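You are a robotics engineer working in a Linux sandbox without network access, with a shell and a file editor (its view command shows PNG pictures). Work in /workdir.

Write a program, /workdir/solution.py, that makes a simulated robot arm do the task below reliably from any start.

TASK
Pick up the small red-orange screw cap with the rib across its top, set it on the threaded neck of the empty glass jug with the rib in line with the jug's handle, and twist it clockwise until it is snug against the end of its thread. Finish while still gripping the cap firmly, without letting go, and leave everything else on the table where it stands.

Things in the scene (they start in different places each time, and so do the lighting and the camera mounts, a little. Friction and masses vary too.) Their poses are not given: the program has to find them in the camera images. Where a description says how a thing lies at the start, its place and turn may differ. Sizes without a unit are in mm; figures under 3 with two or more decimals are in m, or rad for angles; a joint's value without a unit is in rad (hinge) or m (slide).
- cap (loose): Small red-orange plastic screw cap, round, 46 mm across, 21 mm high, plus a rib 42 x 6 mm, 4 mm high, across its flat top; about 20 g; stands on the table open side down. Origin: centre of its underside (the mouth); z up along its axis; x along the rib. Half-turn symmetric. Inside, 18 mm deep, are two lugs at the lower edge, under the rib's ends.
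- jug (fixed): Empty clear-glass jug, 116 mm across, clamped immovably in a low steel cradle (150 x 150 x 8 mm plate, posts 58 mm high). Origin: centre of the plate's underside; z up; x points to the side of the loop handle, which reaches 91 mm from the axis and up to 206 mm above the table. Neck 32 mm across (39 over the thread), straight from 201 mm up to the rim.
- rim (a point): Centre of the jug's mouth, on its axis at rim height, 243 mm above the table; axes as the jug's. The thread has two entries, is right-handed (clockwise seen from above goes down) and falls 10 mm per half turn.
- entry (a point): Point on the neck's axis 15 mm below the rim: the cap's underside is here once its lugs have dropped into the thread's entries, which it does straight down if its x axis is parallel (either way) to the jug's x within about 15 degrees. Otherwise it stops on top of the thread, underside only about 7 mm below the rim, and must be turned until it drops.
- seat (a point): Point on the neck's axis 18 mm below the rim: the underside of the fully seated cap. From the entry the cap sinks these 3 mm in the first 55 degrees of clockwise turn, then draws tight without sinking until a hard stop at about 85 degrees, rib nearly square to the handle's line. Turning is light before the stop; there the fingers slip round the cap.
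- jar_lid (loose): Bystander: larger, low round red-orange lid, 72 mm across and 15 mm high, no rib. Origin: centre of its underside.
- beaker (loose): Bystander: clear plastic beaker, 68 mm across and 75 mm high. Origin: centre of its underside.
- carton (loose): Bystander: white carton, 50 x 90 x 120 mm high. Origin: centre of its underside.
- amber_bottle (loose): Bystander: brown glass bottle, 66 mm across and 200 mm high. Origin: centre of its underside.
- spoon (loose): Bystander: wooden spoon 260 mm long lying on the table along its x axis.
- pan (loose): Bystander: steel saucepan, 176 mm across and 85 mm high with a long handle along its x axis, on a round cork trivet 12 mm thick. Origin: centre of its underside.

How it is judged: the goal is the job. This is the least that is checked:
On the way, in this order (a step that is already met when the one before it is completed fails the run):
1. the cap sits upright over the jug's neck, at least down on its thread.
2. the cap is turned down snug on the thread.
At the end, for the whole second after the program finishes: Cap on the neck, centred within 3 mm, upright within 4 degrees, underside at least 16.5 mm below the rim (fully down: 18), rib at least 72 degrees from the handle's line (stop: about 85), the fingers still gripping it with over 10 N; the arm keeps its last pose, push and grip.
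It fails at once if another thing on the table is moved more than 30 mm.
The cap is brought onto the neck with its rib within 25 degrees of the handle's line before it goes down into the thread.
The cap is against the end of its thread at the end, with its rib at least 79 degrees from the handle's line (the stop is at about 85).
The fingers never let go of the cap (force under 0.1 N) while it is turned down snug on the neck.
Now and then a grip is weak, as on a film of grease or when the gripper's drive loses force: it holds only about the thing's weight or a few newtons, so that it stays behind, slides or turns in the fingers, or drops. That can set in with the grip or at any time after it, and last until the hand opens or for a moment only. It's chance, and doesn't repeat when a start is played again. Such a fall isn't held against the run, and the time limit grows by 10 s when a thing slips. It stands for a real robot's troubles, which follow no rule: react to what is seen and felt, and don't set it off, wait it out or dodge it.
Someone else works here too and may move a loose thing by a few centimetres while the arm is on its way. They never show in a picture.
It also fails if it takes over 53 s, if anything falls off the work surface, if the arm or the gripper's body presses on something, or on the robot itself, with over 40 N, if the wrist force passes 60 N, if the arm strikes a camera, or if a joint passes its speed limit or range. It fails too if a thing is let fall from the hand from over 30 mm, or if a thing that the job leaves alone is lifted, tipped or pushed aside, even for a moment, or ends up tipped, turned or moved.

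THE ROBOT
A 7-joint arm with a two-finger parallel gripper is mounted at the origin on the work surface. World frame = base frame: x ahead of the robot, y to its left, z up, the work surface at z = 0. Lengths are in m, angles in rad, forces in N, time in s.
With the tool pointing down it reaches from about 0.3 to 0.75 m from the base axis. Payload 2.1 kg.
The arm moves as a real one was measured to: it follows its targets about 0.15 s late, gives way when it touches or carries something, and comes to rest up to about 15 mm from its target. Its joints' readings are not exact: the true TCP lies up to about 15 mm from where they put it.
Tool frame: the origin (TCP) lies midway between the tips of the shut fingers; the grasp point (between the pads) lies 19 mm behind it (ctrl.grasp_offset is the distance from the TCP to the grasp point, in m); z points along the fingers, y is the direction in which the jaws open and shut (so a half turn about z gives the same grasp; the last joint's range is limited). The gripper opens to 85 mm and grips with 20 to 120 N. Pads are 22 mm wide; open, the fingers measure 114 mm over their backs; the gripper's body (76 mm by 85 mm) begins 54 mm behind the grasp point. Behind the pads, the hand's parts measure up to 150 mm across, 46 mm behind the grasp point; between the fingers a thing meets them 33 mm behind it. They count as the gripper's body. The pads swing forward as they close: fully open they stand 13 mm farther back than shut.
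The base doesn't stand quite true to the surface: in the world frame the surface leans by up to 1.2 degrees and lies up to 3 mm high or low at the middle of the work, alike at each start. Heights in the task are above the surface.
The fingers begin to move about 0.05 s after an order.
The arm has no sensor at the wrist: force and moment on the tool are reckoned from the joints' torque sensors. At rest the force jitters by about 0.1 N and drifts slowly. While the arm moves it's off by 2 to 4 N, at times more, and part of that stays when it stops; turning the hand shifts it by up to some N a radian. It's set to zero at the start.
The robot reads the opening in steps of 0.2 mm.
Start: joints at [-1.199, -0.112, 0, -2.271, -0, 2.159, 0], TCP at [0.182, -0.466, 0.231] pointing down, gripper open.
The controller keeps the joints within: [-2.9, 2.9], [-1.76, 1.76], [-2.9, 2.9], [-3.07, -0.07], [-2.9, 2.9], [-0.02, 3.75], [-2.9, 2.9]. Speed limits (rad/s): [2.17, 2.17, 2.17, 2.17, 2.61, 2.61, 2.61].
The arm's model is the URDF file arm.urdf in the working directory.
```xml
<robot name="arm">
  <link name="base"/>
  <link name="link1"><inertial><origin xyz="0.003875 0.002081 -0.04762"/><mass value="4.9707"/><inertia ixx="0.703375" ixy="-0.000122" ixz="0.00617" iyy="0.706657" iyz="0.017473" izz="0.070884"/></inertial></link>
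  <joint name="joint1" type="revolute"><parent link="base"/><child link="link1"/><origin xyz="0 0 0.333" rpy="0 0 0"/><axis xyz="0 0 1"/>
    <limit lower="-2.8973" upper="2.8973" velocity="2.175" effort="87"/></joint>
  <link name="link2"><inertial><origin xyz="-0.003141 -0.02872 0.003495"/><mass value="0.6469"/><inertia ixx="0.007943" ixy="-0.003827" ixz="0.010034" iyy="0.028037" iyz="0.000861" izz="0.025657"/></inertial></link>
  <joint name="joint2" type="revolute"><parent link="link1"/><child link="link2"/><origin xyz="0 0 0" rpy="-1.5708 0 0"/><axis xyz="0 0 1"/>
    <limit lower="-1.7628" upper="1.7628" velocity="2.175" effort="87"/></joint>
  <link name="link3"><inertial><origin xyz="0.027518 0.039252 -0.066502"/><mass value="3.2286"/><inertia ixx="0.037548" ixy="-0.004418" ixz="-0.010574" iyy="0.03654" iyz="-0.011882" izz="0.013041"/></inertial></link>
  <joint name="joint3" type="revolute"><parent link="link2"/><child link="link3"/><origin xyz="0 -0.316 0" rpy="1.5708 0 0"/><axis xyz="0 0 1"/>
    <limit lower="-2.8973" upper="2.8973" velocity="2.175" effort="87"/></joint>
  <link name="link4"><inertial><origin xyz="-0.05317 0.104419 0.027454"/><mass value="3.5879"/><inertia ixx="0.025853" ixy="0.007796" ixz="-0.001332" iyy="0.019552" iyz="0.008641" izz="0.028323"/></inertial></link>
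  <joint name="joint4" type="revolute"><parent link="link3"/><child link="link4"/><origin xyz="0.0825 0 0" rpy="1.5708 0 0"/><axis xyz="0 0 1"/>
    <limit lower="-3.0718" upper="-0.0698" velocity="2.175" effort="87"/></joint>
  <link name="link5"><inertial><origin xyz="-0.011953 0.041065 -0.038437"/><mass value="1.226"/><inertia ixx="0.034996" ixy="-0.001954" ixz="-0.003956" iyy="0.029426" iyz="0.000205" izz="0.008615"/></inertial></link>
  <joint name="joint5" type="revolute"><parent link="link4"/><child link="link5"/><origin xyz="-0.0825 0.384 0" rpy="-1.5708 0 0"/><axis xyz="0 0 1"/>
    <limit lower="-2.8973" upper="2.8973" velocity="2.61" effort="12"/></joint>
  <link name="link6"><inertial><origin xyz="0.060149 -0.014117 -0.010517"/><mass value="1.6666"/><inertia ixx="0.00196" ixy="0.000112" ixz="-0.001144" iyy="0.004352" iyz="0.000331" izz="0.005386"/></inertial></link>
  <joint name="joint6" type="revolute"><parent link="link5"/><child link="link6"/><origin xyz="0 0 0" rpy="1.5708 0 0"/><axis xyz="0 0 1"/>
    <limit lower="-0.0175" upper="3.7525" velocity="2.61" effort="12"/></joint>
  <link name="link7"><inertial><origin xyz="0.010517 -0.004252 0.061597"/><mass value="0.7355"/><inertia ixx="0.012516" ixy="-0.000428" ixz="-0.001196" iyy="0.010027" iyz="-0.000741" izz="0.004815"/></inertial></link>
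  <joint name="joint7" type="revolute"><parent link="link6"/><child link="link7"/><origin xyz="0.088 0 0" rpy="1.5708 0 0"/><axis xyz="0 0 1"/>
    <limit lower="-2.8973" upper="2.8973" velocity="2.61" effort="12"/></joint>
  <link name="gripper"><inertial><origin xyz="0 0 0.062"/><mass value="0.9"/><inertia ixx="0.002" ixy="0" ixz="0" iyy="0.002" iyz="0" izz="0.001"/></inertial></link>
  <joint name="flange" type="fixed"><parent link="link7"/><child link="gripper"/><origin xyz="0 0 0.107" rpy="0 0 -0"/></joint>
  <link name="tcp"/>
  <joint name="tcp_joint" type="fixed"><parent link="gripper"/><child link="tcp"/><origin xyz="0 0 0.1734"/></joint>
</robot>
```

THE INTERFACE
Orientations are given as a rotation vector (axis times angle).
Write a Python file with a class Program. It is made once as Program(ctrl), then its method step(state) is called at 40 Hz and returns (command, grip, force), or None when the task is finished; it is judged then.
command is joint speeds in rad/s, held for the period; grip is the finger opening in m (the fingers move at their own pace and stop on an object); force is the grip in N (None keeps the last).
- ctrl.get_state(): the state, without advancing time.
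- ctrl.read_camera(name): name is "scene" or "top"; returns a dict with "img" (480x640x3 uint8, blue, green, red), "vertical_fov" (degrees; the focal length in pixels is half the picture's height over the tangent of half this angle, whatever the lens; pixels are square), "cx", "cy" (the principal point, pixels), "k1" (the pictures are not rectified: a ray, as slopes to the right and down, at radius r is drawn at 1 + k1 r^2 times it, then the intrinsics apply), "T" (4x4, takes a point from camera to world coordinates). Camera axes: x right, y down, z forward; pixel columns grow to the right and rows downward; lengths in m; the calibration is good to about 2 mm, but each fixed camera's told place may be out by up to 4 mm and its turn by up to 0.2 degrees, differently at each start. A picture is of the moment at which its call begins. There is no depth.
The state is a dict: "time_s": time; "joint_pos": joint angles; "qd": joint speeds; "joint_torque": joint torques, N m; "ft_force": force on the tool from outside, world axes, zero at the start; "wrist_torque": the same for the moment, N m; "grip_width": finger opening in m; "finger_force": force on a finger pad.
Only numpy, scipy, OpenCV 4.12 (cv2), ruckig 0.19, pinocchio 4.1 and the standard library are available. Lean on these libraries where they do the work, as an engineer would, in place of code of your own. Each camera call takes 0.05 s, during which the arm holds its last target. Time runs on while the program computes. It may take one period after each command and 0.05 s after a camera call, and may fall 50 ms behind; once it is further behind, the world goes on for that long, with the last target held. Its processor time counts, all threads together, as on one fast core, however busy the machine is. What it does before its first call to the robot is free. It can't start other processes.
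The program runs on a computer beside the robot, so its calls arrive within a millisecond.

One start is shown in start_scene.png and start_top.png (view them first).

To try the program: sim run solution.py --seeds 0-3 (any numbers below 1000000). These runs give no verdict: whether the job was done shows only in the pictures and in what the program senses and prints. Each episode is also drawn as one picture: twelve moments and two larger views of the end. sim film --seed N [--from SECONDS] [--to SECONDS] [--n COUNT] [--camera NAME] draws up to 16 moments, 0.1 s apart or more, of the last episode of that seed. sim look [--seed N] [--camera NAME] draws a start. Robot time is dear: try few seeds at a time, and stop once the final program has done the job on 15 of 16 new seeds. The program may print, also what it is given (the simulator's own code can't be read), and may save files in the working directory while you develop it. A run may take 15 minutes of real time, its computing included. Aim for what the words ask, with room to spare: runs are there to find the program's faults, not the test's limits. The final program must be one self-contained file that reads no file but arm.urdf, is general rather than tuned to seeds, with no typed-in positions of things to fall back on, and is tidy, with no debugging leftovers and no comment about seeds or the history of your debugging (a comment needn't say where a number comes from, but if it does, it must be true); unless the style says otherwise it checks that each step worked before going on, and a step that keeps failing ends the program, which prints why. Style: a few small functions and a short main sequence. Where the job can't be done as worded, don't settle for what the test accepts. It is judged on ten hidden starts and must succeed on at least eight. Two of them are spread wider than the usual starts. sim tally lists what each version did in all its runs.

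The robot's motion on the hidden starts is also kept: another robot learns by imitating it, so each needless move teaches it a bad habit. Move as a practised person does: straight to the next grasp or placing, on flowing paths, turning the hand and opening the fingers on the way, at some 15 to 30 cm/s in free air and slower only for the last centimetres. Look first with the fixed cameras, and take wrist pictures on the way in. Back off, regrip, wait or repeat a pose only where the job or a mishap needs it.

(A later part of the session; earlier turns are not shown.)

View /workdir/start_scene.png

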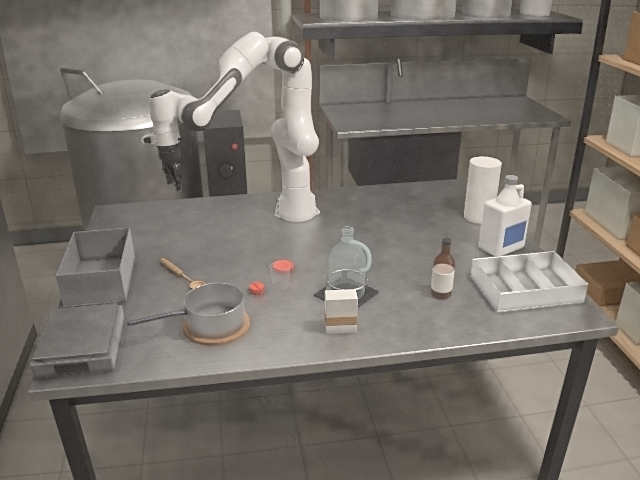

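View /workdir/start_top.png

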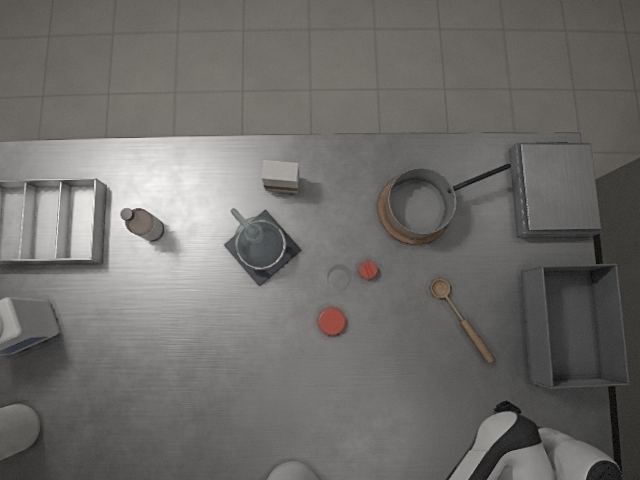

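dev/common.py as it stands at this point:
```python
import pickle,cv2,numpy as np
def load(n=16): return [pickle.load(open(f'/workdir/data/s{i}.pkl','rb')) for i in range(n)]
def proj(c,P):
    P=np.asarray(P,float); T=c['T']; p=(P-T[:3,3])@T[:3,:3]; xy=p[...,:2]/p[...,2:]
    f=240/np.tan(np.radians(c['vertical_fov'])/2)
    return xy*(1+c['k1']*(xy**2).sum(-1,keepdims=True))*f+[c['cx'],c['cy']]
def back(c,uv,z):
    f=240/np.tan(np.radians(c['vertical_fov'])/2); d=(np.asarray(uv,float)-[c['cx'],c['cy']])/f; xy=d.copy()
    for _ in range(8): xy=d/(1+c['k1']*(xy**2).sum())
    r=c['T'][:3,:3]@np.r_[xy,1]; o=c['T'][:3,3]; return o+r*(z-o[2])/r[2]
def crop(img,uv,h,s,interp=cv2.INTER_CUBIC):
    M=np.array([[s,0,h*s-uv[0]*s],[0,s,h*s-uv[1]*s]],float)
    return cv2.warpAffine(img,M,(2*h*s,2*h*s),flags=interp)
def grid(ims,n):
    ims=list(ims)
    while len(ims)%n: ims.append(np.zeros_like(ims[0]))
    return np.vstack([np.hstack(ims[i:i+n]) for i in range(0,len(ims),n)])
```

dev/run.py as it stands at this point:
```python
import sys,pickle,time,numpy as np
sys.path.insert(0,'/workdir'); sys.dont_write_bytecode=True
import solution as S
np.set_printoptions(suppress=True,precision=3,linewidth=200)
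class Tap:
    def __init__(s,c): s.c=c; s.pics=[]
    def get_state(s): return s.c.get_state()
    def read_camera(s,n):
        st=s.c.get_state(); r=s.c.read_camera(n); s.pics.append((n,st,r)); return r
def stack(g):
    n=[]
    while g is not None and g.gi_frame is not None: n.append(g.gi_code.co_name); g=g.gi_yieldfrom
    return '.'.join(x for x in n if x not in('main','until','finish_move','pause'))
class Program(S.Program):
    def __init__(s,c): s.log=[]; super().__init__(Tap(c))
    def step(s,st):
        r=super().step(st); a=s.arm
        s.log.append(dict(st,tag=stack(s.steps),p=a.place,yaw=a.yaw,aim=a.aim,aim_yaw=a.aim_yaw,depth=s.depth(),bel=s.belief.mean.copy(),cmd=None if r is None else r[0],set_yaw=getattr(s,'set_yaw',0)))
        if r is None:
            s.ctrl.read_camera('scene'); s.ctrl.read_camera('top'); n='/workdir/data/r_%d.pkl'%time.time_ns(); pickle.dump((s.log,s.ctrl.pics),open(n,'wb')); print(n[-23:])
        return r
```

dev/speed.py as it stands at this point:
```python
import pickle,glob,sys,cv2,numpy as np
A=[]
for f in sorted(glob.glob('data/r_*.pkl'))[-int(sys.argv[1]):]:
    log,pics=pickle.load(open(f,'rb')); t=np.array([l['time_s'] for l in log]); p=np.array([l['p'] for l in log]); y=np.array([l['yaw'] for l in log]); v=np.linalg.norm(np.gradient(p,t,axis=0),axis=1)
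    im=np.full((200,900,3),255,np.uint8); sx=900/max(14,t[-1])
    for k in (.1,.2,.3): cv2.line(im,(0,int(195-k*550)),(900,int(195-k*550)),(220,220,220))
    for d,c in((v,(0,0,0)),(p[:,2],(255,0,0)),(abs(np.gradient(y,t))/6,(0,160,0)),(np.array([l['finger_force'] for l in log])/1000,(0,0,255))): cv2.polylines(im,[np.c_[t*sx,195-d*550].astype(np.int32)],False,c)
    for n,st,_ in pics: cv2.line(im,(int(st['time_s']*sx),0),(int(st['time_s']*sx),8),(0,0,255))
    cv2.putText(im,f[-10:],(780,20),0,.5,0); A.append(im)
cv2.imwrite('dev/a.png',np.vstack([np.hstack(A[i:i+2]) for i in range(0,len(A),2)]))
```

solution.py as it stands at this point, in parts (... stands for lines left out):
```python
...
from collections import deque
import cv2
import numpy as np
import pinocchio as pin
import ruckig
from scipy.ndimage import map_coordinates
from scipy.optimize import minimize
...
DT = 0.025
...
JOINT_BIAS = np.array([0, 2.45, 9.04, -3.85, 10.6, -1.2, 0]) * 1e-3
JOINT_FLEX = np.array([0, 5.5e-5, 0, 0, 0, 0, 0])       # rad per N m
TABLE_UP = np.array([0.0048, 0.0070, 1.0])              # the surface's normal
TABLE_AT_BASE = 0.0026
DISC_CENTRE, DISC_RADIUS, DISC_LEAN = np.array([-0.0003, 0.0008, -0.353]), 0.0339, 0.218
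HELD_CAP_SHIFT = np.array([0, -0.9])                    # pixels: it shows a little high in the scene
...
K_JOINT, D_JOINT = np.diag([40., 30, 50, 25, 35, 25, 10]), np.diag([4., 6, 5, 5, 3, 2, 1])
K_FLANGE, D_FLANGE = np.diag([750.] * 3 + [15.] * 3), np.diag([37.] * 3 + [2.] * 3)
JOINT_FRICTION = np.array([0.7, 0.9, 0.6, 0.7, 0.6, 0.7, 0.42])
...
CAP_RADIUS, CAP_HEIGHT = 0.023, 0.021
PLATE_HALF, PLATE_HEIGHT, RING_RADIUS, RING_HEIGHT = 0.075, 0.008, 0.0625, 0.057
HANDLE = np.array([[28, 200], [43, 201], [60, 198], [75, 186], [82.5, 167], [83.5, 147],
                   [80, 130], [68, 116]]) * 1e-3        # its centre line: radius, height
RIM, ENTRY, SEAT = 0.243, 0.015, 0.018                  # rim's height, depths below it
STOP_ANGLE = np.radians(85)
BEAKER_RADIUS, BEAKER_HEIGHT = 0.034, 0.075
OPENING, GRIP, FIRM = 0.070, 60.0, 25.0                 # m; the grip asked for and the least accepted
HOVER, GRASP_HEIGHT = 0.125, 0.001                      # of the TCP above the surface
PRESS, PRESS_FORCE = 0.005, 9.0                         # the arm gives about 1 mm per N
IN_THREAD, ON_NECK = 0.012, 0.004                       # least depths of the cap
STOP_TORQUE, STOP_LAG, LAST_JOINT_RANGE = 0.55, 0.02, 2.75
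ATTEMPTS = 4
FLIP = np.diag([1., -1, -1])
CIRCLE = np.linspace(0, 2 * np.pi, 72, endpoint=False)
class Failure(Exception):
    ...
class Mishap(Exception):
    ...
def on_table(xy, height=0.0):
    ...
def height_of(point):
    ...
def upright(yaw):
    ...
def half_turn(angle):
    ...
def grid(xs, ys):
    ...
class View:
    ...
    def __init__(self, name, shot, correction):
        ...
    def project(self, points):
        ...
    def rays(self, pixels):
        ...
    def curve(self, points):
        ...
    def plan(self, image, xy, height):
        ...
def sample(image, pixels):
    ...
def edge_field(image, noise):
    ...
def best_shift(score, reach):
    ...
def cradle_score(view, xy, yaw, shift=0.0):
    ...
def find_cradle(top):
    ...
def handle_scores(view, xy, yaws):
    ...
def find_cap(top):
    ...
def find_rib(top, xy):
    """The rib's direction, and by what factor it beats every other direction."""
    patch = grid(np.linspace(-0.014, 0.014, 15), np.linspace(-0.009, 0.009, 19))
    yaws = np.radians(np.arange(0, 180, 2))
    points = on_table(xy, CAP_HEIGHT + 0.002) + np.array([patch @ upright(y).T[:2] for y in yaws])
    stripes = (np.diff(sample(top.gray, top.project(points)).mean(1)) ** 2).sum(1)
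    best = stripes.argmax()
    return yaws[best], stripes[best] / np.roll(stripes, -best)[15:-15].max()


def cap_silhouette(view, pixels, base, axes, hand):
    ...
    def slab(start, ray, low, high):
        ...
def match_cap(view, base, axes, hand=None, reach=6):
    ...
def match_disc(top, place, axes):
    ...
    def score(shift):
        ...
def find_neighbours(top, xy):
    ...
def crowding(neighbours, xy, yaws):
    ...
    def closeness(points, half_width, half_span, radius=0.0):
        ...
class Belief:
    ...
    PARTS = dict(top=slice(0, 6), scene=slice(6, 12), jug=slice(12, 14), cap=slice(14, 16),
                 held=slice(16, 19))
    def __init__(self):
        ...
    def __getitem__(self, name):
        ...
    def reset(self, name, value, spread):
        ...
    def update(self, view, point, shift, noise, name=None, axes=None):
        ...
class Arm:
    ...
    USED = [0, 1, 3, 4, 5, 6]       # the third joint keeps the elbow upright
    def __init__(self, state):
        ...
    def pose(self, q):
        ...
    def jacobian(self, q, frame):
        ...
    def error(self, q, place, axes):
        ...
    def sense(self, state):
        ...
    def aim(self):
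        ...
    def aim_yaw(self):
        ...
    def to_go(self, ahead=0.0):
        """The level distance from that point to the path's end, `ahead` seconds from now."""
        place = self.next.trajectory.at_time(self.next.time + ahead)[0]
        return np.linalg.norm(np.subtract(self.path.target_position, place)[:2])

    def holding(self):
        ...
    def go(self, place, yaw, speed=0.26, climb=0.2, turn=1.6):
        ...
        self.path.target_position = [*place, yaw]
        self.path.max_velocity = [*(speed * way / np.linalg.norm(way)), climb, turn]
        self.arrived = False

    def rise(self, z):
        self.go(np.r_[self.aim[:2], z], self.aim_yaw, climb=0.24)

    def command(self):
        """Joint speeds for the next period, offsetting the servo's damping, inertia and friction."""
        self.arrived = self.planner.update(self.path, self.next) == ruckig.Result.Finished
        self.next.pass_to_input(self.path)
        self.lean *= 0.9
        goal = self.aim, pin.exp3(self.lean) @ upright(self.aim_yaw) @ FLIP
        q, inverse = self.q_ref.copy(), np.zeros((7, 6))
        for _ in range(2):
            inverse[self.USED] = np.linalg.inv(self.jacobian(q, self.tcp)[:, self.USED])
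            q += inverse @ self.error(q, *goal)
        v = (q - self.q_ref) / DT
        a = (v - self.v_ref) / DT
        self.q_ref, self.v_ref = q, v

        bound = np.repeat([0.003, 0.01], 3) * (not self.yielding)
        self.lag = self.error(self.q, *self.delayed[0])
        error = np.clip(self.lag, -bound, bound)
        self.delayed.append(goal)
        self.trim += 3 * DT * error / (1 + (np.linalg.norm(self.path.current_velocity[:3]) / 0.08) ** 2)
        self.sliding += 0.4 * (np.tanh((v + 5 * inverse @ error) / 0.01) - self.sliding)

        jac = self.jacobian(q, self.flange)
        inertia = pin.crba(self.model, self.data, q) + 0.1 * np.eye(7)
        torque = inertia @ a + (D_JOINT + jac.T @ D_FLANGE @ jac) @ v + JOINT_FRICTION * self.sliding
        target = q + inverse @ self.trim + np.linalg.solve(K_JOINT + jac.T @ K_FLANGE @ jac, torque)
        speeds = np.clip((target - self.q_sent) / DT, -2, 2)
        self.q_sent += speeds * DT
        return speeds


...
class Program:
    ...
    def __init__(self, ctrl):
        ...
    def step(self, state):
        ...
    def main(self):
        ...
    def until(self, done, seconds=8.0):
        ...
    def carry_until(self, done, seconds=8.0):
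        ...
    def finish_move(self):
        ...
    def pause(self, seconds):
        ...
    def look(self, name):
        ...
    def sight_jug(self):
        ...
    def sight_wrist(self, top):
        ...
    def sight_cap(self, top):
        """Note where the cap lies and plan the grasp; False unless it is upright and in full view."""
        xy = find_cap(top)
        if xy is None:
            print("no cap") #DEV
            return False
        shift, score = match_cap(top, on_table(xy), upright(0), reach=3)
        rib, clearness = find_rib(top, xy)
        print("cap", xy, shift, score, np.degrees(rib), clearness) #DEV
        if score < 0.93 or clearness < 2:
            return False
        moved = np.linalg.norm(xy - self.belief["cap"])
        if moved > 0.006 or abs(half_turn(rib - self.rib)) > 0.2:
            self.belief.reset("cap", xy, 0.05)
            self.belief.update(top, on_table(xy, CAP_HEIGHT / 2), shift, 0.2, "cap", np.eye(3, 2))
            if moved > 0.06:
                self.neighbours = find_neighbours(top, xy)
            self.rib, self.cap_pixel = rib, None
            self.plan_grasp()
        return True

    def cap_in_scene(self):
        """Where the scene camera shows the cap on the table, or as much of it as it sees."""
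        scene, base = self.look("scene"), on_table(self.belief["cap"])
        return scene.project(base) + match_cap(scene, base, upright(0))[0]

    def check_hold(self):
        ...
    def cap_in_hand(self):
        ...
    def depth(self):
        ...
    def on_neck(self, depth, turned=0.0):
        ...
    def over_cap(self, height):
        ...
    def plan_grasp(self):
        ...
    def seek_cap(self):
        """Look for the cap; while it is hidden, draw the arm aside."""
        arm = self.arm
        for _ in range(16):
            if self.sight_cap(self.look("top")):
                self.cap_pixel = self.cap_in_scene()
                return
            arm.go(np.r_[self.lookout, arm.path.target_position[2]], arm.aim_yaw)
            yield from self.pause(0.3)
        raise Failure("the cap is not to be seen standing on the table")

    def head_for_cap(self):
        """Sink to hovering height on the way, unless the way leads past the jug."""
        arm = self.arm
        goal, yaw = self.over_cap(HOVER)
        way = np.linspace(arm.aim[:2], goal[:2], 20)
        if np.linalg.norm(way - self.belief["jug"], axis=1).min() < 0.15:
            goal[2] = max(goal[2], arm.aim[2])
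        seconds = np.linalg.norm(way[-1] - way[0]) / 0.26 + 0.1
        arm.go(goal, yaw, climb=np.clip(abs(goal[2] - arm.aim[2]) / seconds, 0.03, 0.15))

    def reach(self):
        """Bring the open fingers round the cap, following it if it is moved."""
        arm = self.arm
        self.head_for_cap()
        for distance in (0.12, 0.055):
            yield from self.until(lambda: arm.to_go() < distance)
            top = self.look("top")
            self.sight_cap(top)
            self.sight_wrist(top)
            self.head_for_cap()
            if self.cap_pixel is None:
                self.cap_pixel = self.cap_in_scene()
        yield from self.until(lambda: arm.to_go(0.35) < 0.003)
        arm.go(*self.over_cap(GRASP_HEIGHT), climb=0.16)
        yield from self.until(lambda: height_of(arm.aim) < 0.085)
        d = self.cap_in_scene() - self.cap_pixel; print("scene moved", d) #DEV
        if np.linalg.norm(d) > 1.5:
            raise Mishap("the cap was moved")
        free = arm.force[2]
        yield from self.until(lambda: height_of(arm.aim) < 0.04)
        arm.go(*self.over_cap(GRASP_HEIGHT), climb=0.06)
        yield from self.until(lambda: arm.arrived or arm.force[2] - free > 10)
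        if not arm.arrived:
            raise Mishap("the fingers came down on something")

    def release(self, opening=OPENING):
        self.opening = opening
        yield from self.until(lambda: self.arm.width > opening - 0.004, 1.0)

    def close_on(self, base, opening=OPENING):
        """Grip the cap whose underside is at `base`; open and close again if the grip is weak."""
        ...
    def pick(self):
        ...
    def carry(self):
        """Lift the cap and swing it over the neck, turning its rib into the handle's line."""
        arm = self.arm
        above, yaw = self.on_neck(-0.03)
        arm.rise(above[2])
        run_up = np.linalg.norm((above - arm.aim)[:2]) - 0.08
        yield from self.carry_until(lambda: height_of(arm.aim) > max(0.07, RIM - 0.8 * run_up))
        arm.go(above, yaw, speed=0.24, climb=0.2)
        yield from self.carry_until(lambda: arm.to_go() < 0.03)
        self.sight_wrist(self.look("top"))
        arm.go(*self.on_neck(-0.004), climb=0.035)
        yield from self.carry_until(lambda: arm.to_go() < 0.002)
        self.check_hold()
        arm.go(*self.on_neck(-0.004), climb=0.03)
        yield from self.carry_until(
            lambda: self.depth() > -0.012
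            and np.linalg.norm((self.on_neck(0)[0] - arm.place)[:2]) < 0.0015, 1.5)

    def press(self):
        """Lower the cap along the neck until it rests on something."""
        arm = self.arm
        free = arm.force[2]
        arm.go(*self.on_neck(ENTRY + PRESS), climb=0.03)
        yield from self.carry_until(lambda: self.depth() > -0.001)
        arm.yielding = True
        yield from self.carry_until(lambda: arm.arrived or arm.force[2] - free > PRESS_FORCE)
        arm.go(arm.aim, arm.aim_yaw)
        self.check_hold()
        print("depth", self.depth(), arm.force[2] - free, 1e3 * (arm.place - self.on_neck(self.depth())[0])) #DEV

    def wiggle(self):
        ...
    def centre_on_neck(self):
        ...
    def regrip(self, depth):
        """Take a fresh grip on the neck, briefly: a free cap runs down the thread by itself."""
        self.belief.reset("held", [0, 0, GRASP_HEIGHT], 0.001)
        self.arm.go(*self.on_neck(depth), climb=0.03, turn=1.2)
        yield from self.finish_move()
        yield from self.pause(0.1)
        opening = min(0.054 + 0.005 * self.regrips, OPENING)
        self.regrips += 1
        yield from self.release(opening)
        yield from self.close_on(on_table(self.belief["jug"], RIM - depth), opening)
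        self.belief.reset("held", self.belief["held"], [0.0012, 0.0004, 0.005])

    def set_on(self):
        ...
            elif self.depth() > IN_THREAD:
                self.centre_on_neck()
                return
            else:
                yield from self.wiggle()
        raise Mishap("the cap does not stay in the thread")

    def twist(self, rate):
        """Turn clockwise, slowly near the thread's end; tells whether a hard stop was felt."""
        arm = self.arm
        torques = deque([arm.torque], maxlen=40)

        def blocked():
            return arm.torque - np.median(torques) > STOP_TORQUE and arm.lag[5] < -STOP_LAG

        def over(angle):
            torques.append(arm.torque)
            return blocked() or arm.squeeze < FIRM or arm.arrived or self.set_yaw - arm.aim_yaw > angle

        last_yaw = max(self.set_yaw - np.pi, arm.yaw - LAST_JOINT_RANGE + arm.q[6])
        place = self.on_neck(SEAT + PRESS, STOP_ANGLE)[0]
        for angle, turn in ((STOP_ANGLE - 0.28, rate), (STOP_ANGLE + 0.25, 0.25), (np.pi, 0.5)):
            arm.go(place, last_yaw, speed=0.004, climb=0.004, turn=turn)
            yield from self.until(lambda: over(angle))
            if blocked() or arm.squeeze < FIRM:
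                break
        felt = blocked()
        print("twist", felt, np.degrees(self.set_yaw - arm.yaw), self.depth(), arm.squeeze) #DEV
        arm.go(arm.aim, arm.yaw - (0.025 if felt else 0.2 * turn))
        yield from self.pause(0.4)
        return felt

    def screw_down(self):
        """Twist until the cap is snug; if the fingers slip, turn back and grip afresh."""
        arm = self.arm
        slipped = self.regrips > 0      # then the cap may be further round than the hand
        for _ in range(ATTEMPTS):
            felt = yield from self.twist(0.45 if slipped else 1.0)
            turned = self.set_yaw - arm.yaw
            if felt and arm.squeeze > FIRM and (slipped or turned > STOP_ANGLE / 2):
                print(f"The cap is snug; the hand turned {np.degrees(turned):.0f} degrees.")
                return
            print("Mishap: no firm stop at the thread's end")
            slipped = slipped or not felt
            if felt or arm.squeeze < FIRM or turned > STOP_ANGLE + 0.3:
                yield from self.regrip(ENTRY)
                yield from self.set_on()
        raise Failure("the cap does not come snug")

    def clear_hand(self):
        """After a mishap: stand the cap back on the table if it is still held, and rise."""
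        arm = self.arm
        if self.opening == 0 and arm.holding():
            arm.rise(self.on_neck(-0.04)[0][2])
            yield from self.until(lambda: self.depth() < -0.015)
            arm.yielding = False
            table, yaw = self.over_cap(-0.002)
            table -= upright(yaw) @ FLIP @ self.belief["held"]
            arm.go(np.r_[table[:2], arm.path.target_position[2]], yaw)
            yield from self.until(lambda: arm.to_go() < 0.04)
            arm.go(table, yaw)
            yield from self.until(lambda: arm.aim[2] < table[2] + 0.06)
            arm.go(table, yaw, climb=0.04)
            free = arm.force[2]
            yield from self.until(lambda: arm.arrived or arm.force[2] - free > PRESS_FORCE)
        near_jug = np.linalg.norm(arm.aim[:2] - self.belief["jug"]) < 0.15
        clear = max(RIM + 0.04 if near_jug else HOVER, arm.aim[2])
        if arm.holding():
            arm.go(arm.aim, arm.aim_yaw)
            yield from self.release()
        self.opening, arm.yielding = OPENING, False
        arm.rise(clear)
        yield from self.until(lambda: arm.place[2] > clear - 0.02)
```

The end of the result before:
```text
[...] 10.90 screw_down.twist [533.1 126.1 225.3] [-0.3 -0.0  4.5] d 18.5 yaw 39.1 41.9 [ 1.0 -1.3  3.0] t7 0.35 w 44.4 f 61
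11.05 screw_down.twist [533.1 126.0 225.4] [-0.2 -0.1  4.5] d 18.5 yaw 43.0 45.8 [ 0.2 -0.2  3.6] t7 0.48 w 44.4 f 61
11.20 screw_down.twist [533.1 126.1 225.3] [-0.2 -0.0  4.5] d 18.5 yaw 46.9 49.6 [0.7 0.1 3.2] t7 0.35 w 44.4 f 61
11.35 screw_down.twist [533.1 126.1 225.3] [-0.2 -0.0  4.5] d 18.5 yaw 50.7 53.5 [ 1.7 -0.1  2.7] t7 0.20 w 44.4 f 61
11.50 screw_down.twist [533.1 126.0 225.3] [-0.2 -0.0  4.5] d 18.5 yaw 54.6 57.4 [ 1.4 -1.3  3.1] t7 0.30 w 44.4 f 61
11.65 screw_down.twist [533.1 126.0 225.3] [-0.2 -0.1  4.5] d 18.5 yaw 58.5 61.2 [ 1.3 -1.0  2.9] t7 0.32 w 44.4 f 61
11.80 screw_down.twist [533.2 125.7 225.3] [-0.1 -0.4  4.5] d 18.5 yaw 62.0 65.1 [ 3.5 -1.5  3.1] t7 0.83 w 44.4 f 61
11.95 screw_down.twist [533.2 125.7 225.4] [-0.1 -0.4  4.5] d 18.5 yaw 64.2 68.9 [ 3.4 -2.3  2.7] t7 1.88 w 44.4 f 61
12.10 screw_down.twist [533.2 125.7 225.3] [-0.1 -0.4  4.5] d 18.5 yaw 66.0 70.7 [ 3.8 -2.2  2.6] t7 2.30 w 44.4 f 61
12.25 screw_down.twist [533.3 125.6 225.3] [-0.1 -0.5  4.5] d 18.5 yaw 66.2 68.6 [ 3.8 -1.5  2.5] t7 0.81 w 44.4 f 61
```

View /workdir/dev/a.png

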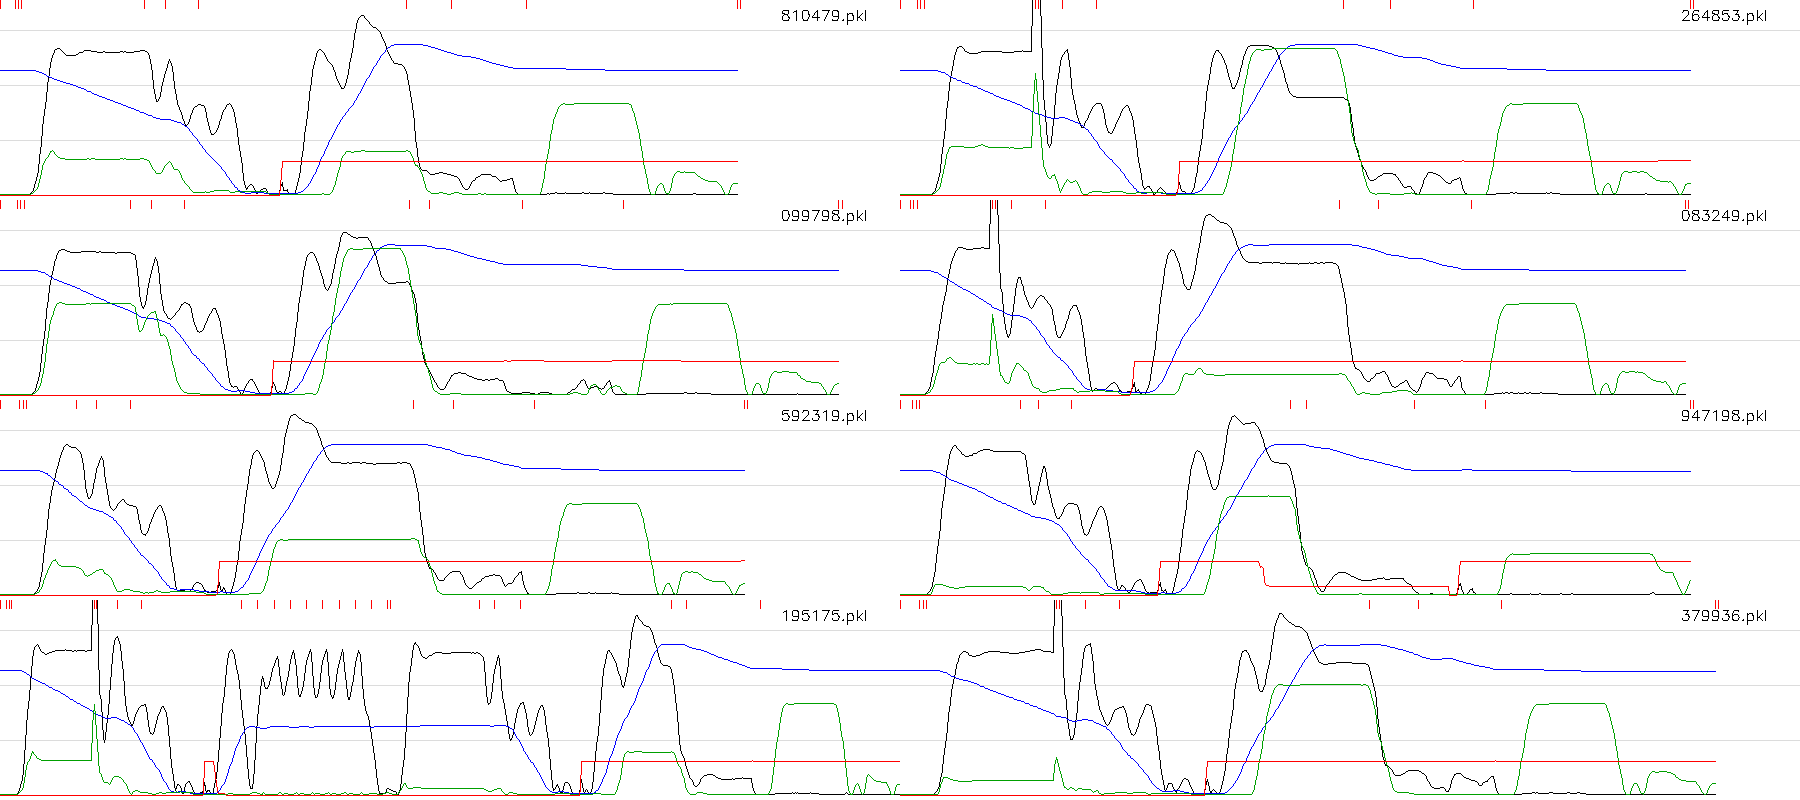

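```bash
cd /workdir; grep -A34 "seed 18:" dev/out_16-23.txt | grep -E "cap|Mis"; grep -h "    cap " dev/out_16-23.txt | awk '{print $(NF-2)}' | sort | head -20 | tr '\n' ' '; cat > dev/p2.py <<'E'
from common import *
log,pics=pickle.load(open('data/r_1799216367052195175.pkl','rb'))
cv2.imwrite('dev/a.png',grid([crop(c['img'],proj(c,[.6,-.107,.01]),24,5) for n,st,c in pics if n=='top' and st['time_s']<9],7))
E
python3 dev/p2.py
```

View /workdir/dev/a.png

```text
  peaks (forces smoothed over 0.04 s; joint_speed as a share of its limit): {'wrist_N': 6.08, 'joint_speed': 0.38}; upsets: ['cap was moved 35 mm at 2.0 s']
    cap [ 0.564 -0.123] [-0.114 -0.001] 0.97199565 104.0 8.179531
    cap [ 0.594 -0.106] [-0.076  0.023] 0.9816407 98.0 2.4836524
    cap [ 0.598 -0.103] [-0.075 -0.08 ] 0.8454605 148.0 4.0423884
    Mishap: the cap slipped out of the fingers
    no cap
    no cap
    cap [ 0.602 -0.107] [-0.201 -0.446] 0.9454747 92.0 1.1501632
    cap [ 0.6   -0.108] [ 0.008 -0.133] 0.9787612 104.0 1.1508651
    cap [ 0.6   -0.108] [-0.041 -0.178] 0.97461975 106.0 1.412907
    cap [ 0.6   -0.108] [ 0.029 -0.138] 0.9734147 106.0 1.3620791
    cap [ 0.6   -0.108] [-0.023 -0.214] 0.97472245 78.0 1.0745664
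    cap [ 0.6   -0.108] [-0.055 -0.172] 0.97458184 106.0 1.5070848
    cap [ 0.6   -0.108] [-0.106 -0.233] 0.973463 106.0 1.4974527
    cap [ 0.6   -0.108] [-0.048 -0.191] 0.9748749 106.0 2.0344937
    cap [ 0.6   -0.108] [-0.006 -0.092] 0.97760814 106.0 1.2745507
    cap [ 0.604 -0.108] [-0.202 -0.238] 0.89006716 62.0 1.6888292
0.75136864 0.8454605 0.89006716 0.89353204 0.92785466 0.9454747 0.9459498 0.97199565 0.9734147 0.973463 0.97370493 0.9737814 0.97458184 0.97461975 0.97472245 0.9748749 0.97760814 0.9776185 0.9787612 0.9791167
```

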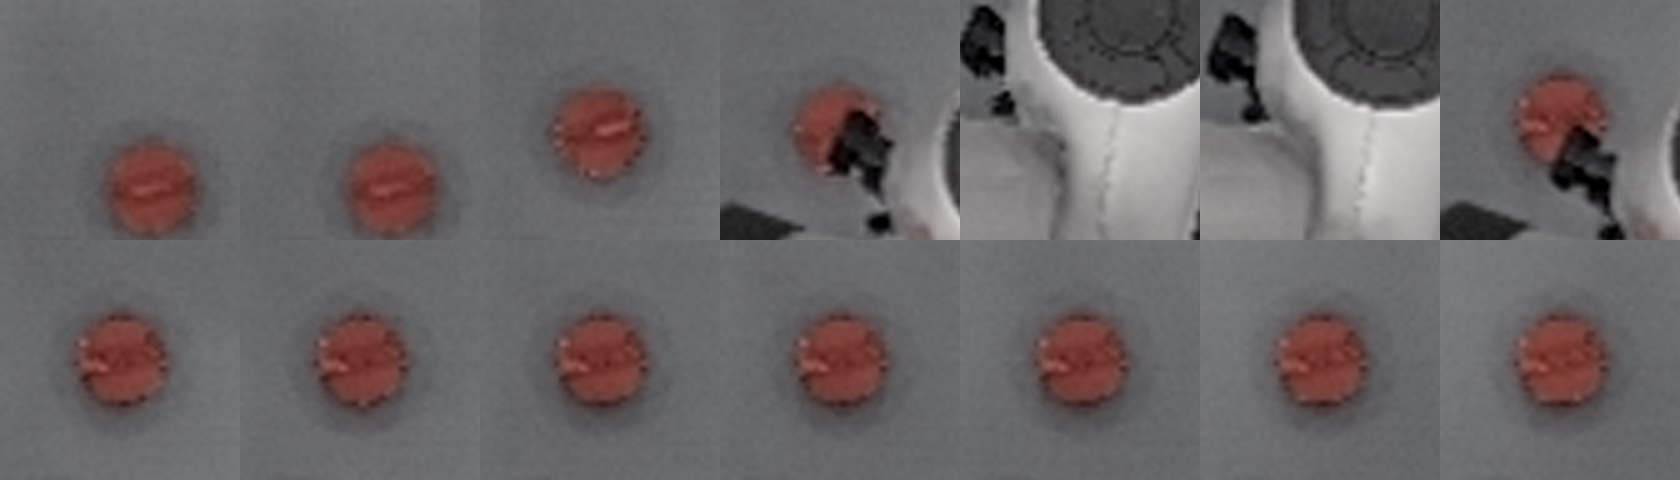

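```bash
cd /workdir; cat > dev/rib.py <<'E'
import sys,glob; sys.path.insert(0,'/workdir')
from common import *
import solution as S
from solution import *
np.set_printoptions(suppress=True,precision=1,linewidth=200)
G=[d['top'] for d in load()]
for f in sorted(glob.glob('data/r_*.pkl')+glob.glob('data/r1/r_*.pkl')):
    log,pics=pickle.load(open(f,'rb')); G.append([c for n,st,c in pics if n=='top'])
yaws=np.radians(np.arange(0,180,2)); b=np.linspace(-.009,.009,19); patch=grid(np.linspace(-.016,.016,17),b); P=np.array([patch@upright(y).T[:2] for y in yaws])
def pick(s): i=s.argmax(); return np.degrees(yaws[i]),s[i]/np.roll(s,-i)[15:-15].max()
R=[]
for g in G:
    rows=[]
    for c in g:
        top=View('top',c,np.zeros(6)); xy=find_cap(top)
        if xy is None: continue
        sh,sc=match_cap(top,on_table(xy),upright(0),reach=3)
        if sc<.955: continue
        uv=top.project(on_table(xy,.023)+P); v=sample(top.gray,uv); r=sample(top.red,uv); rr=sample(top.img[...,2]-.7*top.img[...,1],uv); e=lambda a:(np.diff(a)**2).sum(1)
        d=np.diff(v); cl=np.minimum(v,np.percentile(v,65))
        rows.append([pick(e(v.mean(1))),pick(e(np.median(v,1))),pick(e(cl.mean(1))),pick(e(r.mean(1))),pick(e(rr.mean(1))),pick((np.tanh(d/.02).mean(1)**2).sum(1))])
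    rows=np.array(rows); ref=np.median(rows[0,:,0]); rows[...,0]=(rows[...,0]-ref+90)%180-90; R+=list(rows)
    if rows[:,0,1].min()<5: print(ref,'\n',rows.reshape(len(rows),-1))
R=np.array(R); print(len(R),'rms',np.sqrt((R[...,0]**2).mean(0)),'max',abs(R[...,0]).max(0),'min clear',R[...,1].min(0),np.percentile(R[...,1],15,axis=0))
E
python3 dev/rib.py
```

```text
61.0 
 [[-1.   3.5  5.   2.4  1.   3.7 43.   1.2 -1.   2.1 -1.   4.4]
 [-1.   3.9  5.   2.1 -1.   3.9 53.   1.2 -1.   2.2 -1.   4.2]
 [-1.   3.5 -1.   2.2 -1.   3.2 53.   1.5 -1.   1.8 -1.   3.3]]
58.00000000000001 
 [[ 0.   4.2  0.   1.4  0.   4.7  4.   1.2  2.   2.3  0.   4.8]
 [ 2.   2.9 -2.   1.5  0.   2.9  8.   1.3  0.   1.8  0.   3.4]
 [ 2.   4.6 -6.   1.5  2.   4.7 82.   1.   2.   2.3  2.   5.1]]
101.0 
 [[ -1.   10.1   5.    3.1   1.   11.7  79.    1.2  -1.    1.6   1.    8.7]
 [ -1.   13.6   5.    3.7  -1.   15.7 -85.    1.3  -1.    1.8  -1.    9. ]
 [ -1.    5.    5.    1.6   1.    8.2 -85.    1.1  -1.    2.    1.    5.7]]
59.99999999999999 
 [[ 0.   4.4  2.   2.1  0.   3.6 56.   1.   0.   1.8  0.   5. ]
 [ 0.   5.2 10.   2.2  0.   4.6 54.   1.4 -2.   1.8  0.   6.2]
 [ 6.   5.   6.   2.   6.   4.4 68.   1.2  6.   1.4  4.   5.2]
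 [ 4.   4.7  8.   1.6  6.   4.4 64.   1.3  6.   1.5  6.   5.8]]
58.00000000000001 
 [[  0.    3.8  -4.    1.8   0.    4.   38.    1.1   0.    2.5   0.    4.8]
 [  0.    4.7   0.    1.9   0.    4.1  82.    1.    0.    2.3   0.    6. ]
 [  2.    6.4   2.    2.4   2.    6.7  76.    1.3   2.    1.7   2.    8.9]
 [  0.    4.9   2.    3.2   0.    5.  -24.    1.    0.    1.4   0.    6.5]]
103.0 
 [[  1.    6.4  -1.    2.6  -1.    7.8 -57.    1.1   1.    2.    1.    6.8]
 [  1.    8.  -13.    2.9  -1.   12.3 -79.    1.    1.    2.4   1.    7.5]
 [ -7.    2.2  -3.    2.5 -11.    1.7  55.    1.   -7.    1.6  -5.    1.8]
 [  1.    1.3 -25.    1.5   1.    1.5  75.    1.2 -21.    2.8   1.    1.5]
 [  1.    1.7 -23.    1.4   3.    2.1  75.    1.3 -23.    1.9   1.    3.1]
 [  3.    1.5 -37.    1.7   3.    2.   75.    1.3 -23.    1.9   1.    2.2]
 [  3.    1.3 -27.    2.2   3.    1.8  83.    1.2 -23.    2.9   1.    2.2]
 [  1.    1.8 -25.    1.8   3.    2.1  77.    1.1 -23.    2.1   1.    2.7]
 [  3.    1.7 -51.    1.1   3.    2.2  73.    1.1 -23.    1.8   1.    2.8]
 [  3.    2.4 -19.    2.2   3.    2.9  83.    1.1   3.    1.5   1.    3. ]
 [  3.    1.3 -27.    1.6   3.    1.7  87.    1.1 -21.    3.    1.    1.9]]
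125 rms [ 1.4  8.3  1.7 68.  13.8  1.2] max [ 7. 51. 11. 90. 89.  6.] min clear [1.3 1.1 1.5 1.  1.1 1.5] [4.8 2.  4.7 1.  1.4 5.2]
```

```bash
cd /workdir; mv data/r_* data/r1; cat > dev/ed.py <<'E'
s=open('/workdir/solution.py').read()
def rep(a,b):
    global s
    assert s.count(a)==1,(a,s.count(a)); s=s.replace(a,b)
def between(a,b,new):
    global s
    i=s.index(a); j=s.index(b,i) if b else len(s); s=s[:i]+new+s[j:]
def save(): open('/workdir/solution.py','w').write(s)
E
cat > dev/e1.py <<'E'
from ed import *
rep("np.linspace(-0.014, 0.014, 15)","np.linspace(-0.016, 0.016, 17)")
rep('''    stripes = (np.diff(sample(top.gray, top.project(points)).mean(1)) ** 2).sum(1)
''','''    steps = np.tanh(np.diff(sample(top.gray, top.project(points))) / 0.02)      # limits glare
    stripes = (steps.mean(1) ** 2).sum(1)
''')
rep("[0, -0.9]","[0, -0.7]")
rep('''        return np.linalg.norm(np.subtract(self.path.target_position, place)[:2])
''','''        return np.linalg.norm(np.subtract(self.path.target_position, place) * [1, 1, 0, 0.03])
''')
rep('''"""The level distance from that point to the path's end, `ahead` seconds from now."""''','''"""The level way, and a little for the turn, that is left `ahead` seconds from now."""''')
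between("    def go(","    def command",'''    def go(self, place, yaw, speed=0.26, climb=0.2, turn=1.6, end_turn=0.0):
        """Head for a new goal from the present motion; the height changes at its own pace."""
        way = abs(place - self.aim)[:2] + 0.003
        level = np.maximum(speed * way / np.linalg.norm(way), np.abs(self.path.current_velocity[:2]))
        self.path.target_position, self.path.target_velocity = [*place, yaw], [0, 0, 0, end_turn]
        self.path.max_velocity = [*level, climb, turn]
        self.arrived = False

    def rise(self, z):
        self.go(np.r_[self.aim[:2], z], self.aim_yaw)

    def halt(self):
        """Stop a slow move at once."""
        self.path.current_velocity = self.path.current_acceleration = [0, 0, 0, 0]
        self.go(self.aim, self.aim_yaw)

''')
between("        if score < 0.93","    def cap_in_scene",'''        if score < 0.93 or clearness < 1.4:
            return False
        moved = np.linalg.norm(xy - self.belief["cap"])
        turned = self.rib is None or (clearness > 3 and abs(half_turn(rib - self.rib)) > 0.15)
        if turned:
            self.rib = rib
        if moved > 0.06:
            self.neighbours = find_neighbours(top, xy)
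        if turned or moved > 0.006:
            self.belief.reset("cap", xy, 0.05)
            self.belief.update(top, on_table(xy, CAP_HEIGHT / 2), shift, 0.2, "cap", np.eye(3, 2))
            self.cap_pixel = None
            self.plan_grasp()
        return True

''')
rep('''        arm = self.arm
        for _ in range(16):''','''        arm, self.rib = self.arm, None
        for _ in range(12):''')
rep("yield from self.pause(0.3)","yield from self.pause(0.45)")
rep('''.min() < 0.15:
            goal[2] = max(goal[2], arm.aim[2])''','''.min() < 0.14:
            goal = self.over_cap(RIM + 0.04)[0]''')
rep('''"""Sink to hovering height on the way, unless the way leads past the jug."""''','''"""Sink to hovering height on the way, or stay above the jug if the way leads past it."""''')
rep("0.03, 0.15))","0.05, 0.15))")
between("        arm.go(*self.over_cap(GRASP_HEIGHT), climb=0.16)","    def release",'''        arm.go(*self.over_cap(GRASP_HEIGHT), climb=0.15)
        yield from self.until(lambda: height_of(arm.aim) < 0.085)
        d = self.cap_in_scene() - self.cap_pixel; print("scene moved", d) #DEV
        if np.linalg.norm(d) > 1.5:
            raise Mishap("the cap was moved")
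        free = arm.force[2]
        yield from self.until(lambda: arm.arrived or arm.force[2] - free > 10)
        if not arm.arrived:
            raise Mishap("the fingers came down on something")

''')
rep("speed=0.24, climb=0.2)","speed=0.23)")
rep("climb=0.035)","climb=0.03)")
rep('''        yield from self.carry_until(lambda: arm.arrived or arm.force[2] - free > PRESS_FORCE)
        arm.go(arm.aim, arm.aim_yaw)
''','''        yield from self.carry_until(lambda: arm.arrived or arm.force[2] - free > (
            PRESS_FORCE if self.depth() < ENTRY - 0.0015 else PRESS_FORCE / 3))
        arm.halt()
''')
rep('''        self.belief.reset("held", [0, 0, GRASP_HEIGHT], 0.001)
        self.arm.go(*self.on_neck(depth), climb=0.03, turn=1.2)
        yield from self.finish_move()
        yield from self.pause(0.1)
        opening = min(0.054 + 0.005 * self.regrips, OPENING)
        self.regrips += 1
        yield from self.release(opening)
''','''        arm, was_weak = self.arm, self.arm.squeeze < FIRM
        self.belief.reset("held", [0, 0, GRASP_HEIGHT], 0.001)
        arm.go(*self.on_neck(depth), climb=0.03, turn=1.2)
        yield from self.finish_move()
        yield from self.pause(0.1)
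        opening = min(0.054 + 0.005 * self.regrips, OPENING)
        self.regrips += 1
        if not (was_weak and arm.squeeze > FIRM):
            yield from self.release(opening)
''')
between("    def twist(","    def screw_down",'''    def twist(self, rate):
        """Turn clockwise, slowly near the thread's end; tells whether a hard stop was felt."""
        arm, slow = self.arm, 0.25
        torques = deque([arm.torque], maxlen=40)

        def blocked():
            return arm.torque - np.median(torques) > STOP_TORQUE and arm.lag[5] < -STOP_LAG

        def over():
            torques.append(arm.torque)
            return blocked() or arm.squeeze < FIRM or arm.arrived

        furthest = min(np.pi, self.set_yaw - arm.yaw + LAST_JOINT_RANGE - arm.q[6])
        place = self.on_neck(SEAT + PRESS, STOP_ANGLE)[0]
        for angle, turn, end_turn in ((STOP_ANGLE - 0.14, rate, slow), (STOP_ANGLE + 0.25, slow, slow),
                                      (furthest, 2 * slow, 0)):
            if angle > self.set_yaw - arm.aim_yaw + 0.03:
                arm.go(place, self.set_yaw - angle, 0.004, 0.004, turn, -end_turn)
                yield from self.until(over)
                if blocked() or arm.squeeze < FIRM:
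                    break
        felt = blocked()
        print("twist", felt, np.degrees(self.set_yaw - arm.yaw), self.depth(), arm.squeeze) #DEV
        arm.halt()
        if felt:
            arm.go(arm.aim, max(arm.aim_yaw, arm.yaw - 0.045))
        yield from self.pause(0.3)
        return felt

''')
between("    def clear_hand",None,'''    def put_back(self):
        """Stand the held cap where it came from."""
        arm = self.arm
        arm.rise(self.on_neck(-0.04)[0][2])
        yield from self.until(lambda: self.depth() < -0.015, 2.0)
        arm.yielding = False
        table, yaw = self.over_cap(-0.002)
        table -= upright(yaw) @ FLIP @ self.belief["held"]
        arm.go(np.r_[table[:2], arm.path.target_position[2]], yaw)
        yield from self.until(lambda: arm.to_go(0.5) < 0.003)
        arm.go(table + 0.02 * TABLE_UP, yaw)
        yield from self.finish_move()
        arm.go(table, yaw, climb=0.04)
        free = arm.force[2]
        yield from self.until(lambda: arm.arrived or arm.force[2] - free > PRESS_FORCE)
        arm.halt()
        yield from self.release()

    def clear_hand(self):
        """After a mishap, empty the hand and lift it clear of the things."""
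        arm = self.arm
        if self.opening == 0 and arm.holding():
            yield from self.put_back()
        self.opening, arm.yielding = OPENING, False
        near_jug = np.linalg.norm(arm.aim[:2] - self.belief["jug"]) < 0.2
        clear = max(RIM + 0.04 if near_jug else HOVER, arm.aim[2])
        arm.rise(clear)
        yield from self.until(lambda: arm.place[2] > clear - 0.02)
''')
save()
E
python3 dev/e1.py
cat > dev/inj.py <<'E'
import sys,os; sys.path.insert(0,'/workdir/dev')
import run
from run import S,np
MODE=open('/workdir/dev/mode').read().strip()
class Program(run.Program):
    n=0
    def set_on(s):
        s.n+=1
        if s.n==1 and MODE=='rim':
            s.belief.mean[12:14]+=[.005,-.005]; s.arm.go(*s.on_neck(-.004)); yield from s.pause(.8)
        if s.n==1 and MODE=='rib':
            s.set_yaw+=.8; s.arm.go(*s.on_neck(-.004)); yield from s.pause(1.2)
        yield from super().set_on()
    def head_for_cap(s):
        if MODE=='rim' and s.n==0 and s.cap_pixel is not None and s.arm.path.target_position[0]>.25 and not hasattr(s,'k'): s.k=1; s.cap_pixel=s.cap_pixel+3
        super().head_for_cap()
E
echo rim > dev/mode; sim run dev/inj.py --seeds 24-25 | grep -vE 'drawn|cradle|handle|disc|    cap '; echo rib > dev/mode; sim run dev/inj.py --seeds 26 | grep -vE 'cradle|handle|disc|    cap '
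```

```text
seed 24: ran (20.17 s, 0.09 s of it while the program computed)
  peaks (forces smoothed over 0.04 s; joint_speed as a share of its limit): {'wrist_N': 11.95, 'joint_speed': 0.38}; upsets: ['cap was moved 35 mm at 1.4 s']
  printed:
    yaws -0.2786989503092436 0.11919804501791692 0.08642942310162048 0.04957792188979424
    yaws -0.33505006247919383 0.06284693284796666 0.059419033768943474 0.015064311231400087
    scene moved [-2.996 -3.024]
    Mishap: the cap was moved
    no cap
    yaws -0.3423397507023059 0.02065065958496798 0.09842746255507062 0.0276051038676811
    scene moved [-0.055 -0.048]
    in hand [0.01  0.308] 0.98064536
    in hand [0.146 0.146] 0.98139614
    depth 0.007080991349284332 10.020650788217765 [ 1.931  1.159 -0.035]
    in hand [-0.165 -0.259] 0.9817879
    depth 0.015232097859574356 6.795501005757859 [ 1.365  0.356 -0.023]
    twist True 1.3468515938416645 0.01487761675424315 61.67705621570349
    Mishap: no firm stop at the thread's end
    in hand [-0.167  0.035] 0.9832078
    depth 0.01535494070310961 1.0249098069691724 [ 0.211  0.639 -0.01 ]
    twist True 73.59117092466488 0.017426211950848314 62.32478074030951
    The cap is snug; the hand turned 74 degrees.
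    1799216558787136218.pkl
seed 25: ran (22.58 s, 0.11 s of it while the program computed)
  peaks (forces smoothed over 0.04 s; joint_speed as a share of its limit): {'wrist_N': 11.12, 'joint_speed': 0.38}
  printed:
    yaws -0.7420826742027241 1.2859444670618667 1.2026698448842896 0.08683171899567067
    scene moved [-3.028 -2.958]
    Mishap: the cap was moved
    no cap
    no cap
    yaws -0.7446624110676414 1.3182713152368366 1.3045924494345549 0.10448340046454639
    scene moved [0.013 0.008]
    in hand [ 0.28  -0.108] 0.87609875
    in hand [ 0.092 -0.276] 0.8773651
    depth 0.006752906140158027 11.785219435622952 [-2.043  0.956 -0.014]
    in hand [0.006 0.352] 0.9081327
    depth 0.014231034961837086 5.61076293969602 [ 1.296  0.02  -0.021]
    twist True 90.54959509177068 0.01766252471395896 62.973005985841155
    The cap is snug; the hand turned 91 degrees.
    1799216560819597904.pkl
2 run
seed 26: ran (15.46 s, 0.21 s of it while the program computed)
  peaks (forces smoothed over 0.04 s; joint_speed as a share of its limit): {'wrist_N': 6.98, 'joint_speed': 0.54}
  printed:
    yaws -0.4056188796284623 0.03861813590861796 0.2246799043365246 0.09523655610008976
    scene moved [-0.174  0.282]
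    in hand [0.236 1.108] 0.9840111
    in hand [0.252 0.368] 0.97253025
    depth 0.012727469272979464 7.702794617472268 [ 0.743 -0.231 -0.018]
    twist True 136.99416488181419 0.01839372172578163 61.489992103415716
    The cap is snug; the hand turned 138 degrees.
    1799216595380826854.pkl
seed 26 drawn, picture: /workdir/pics/film_47_26.png
1 run
```

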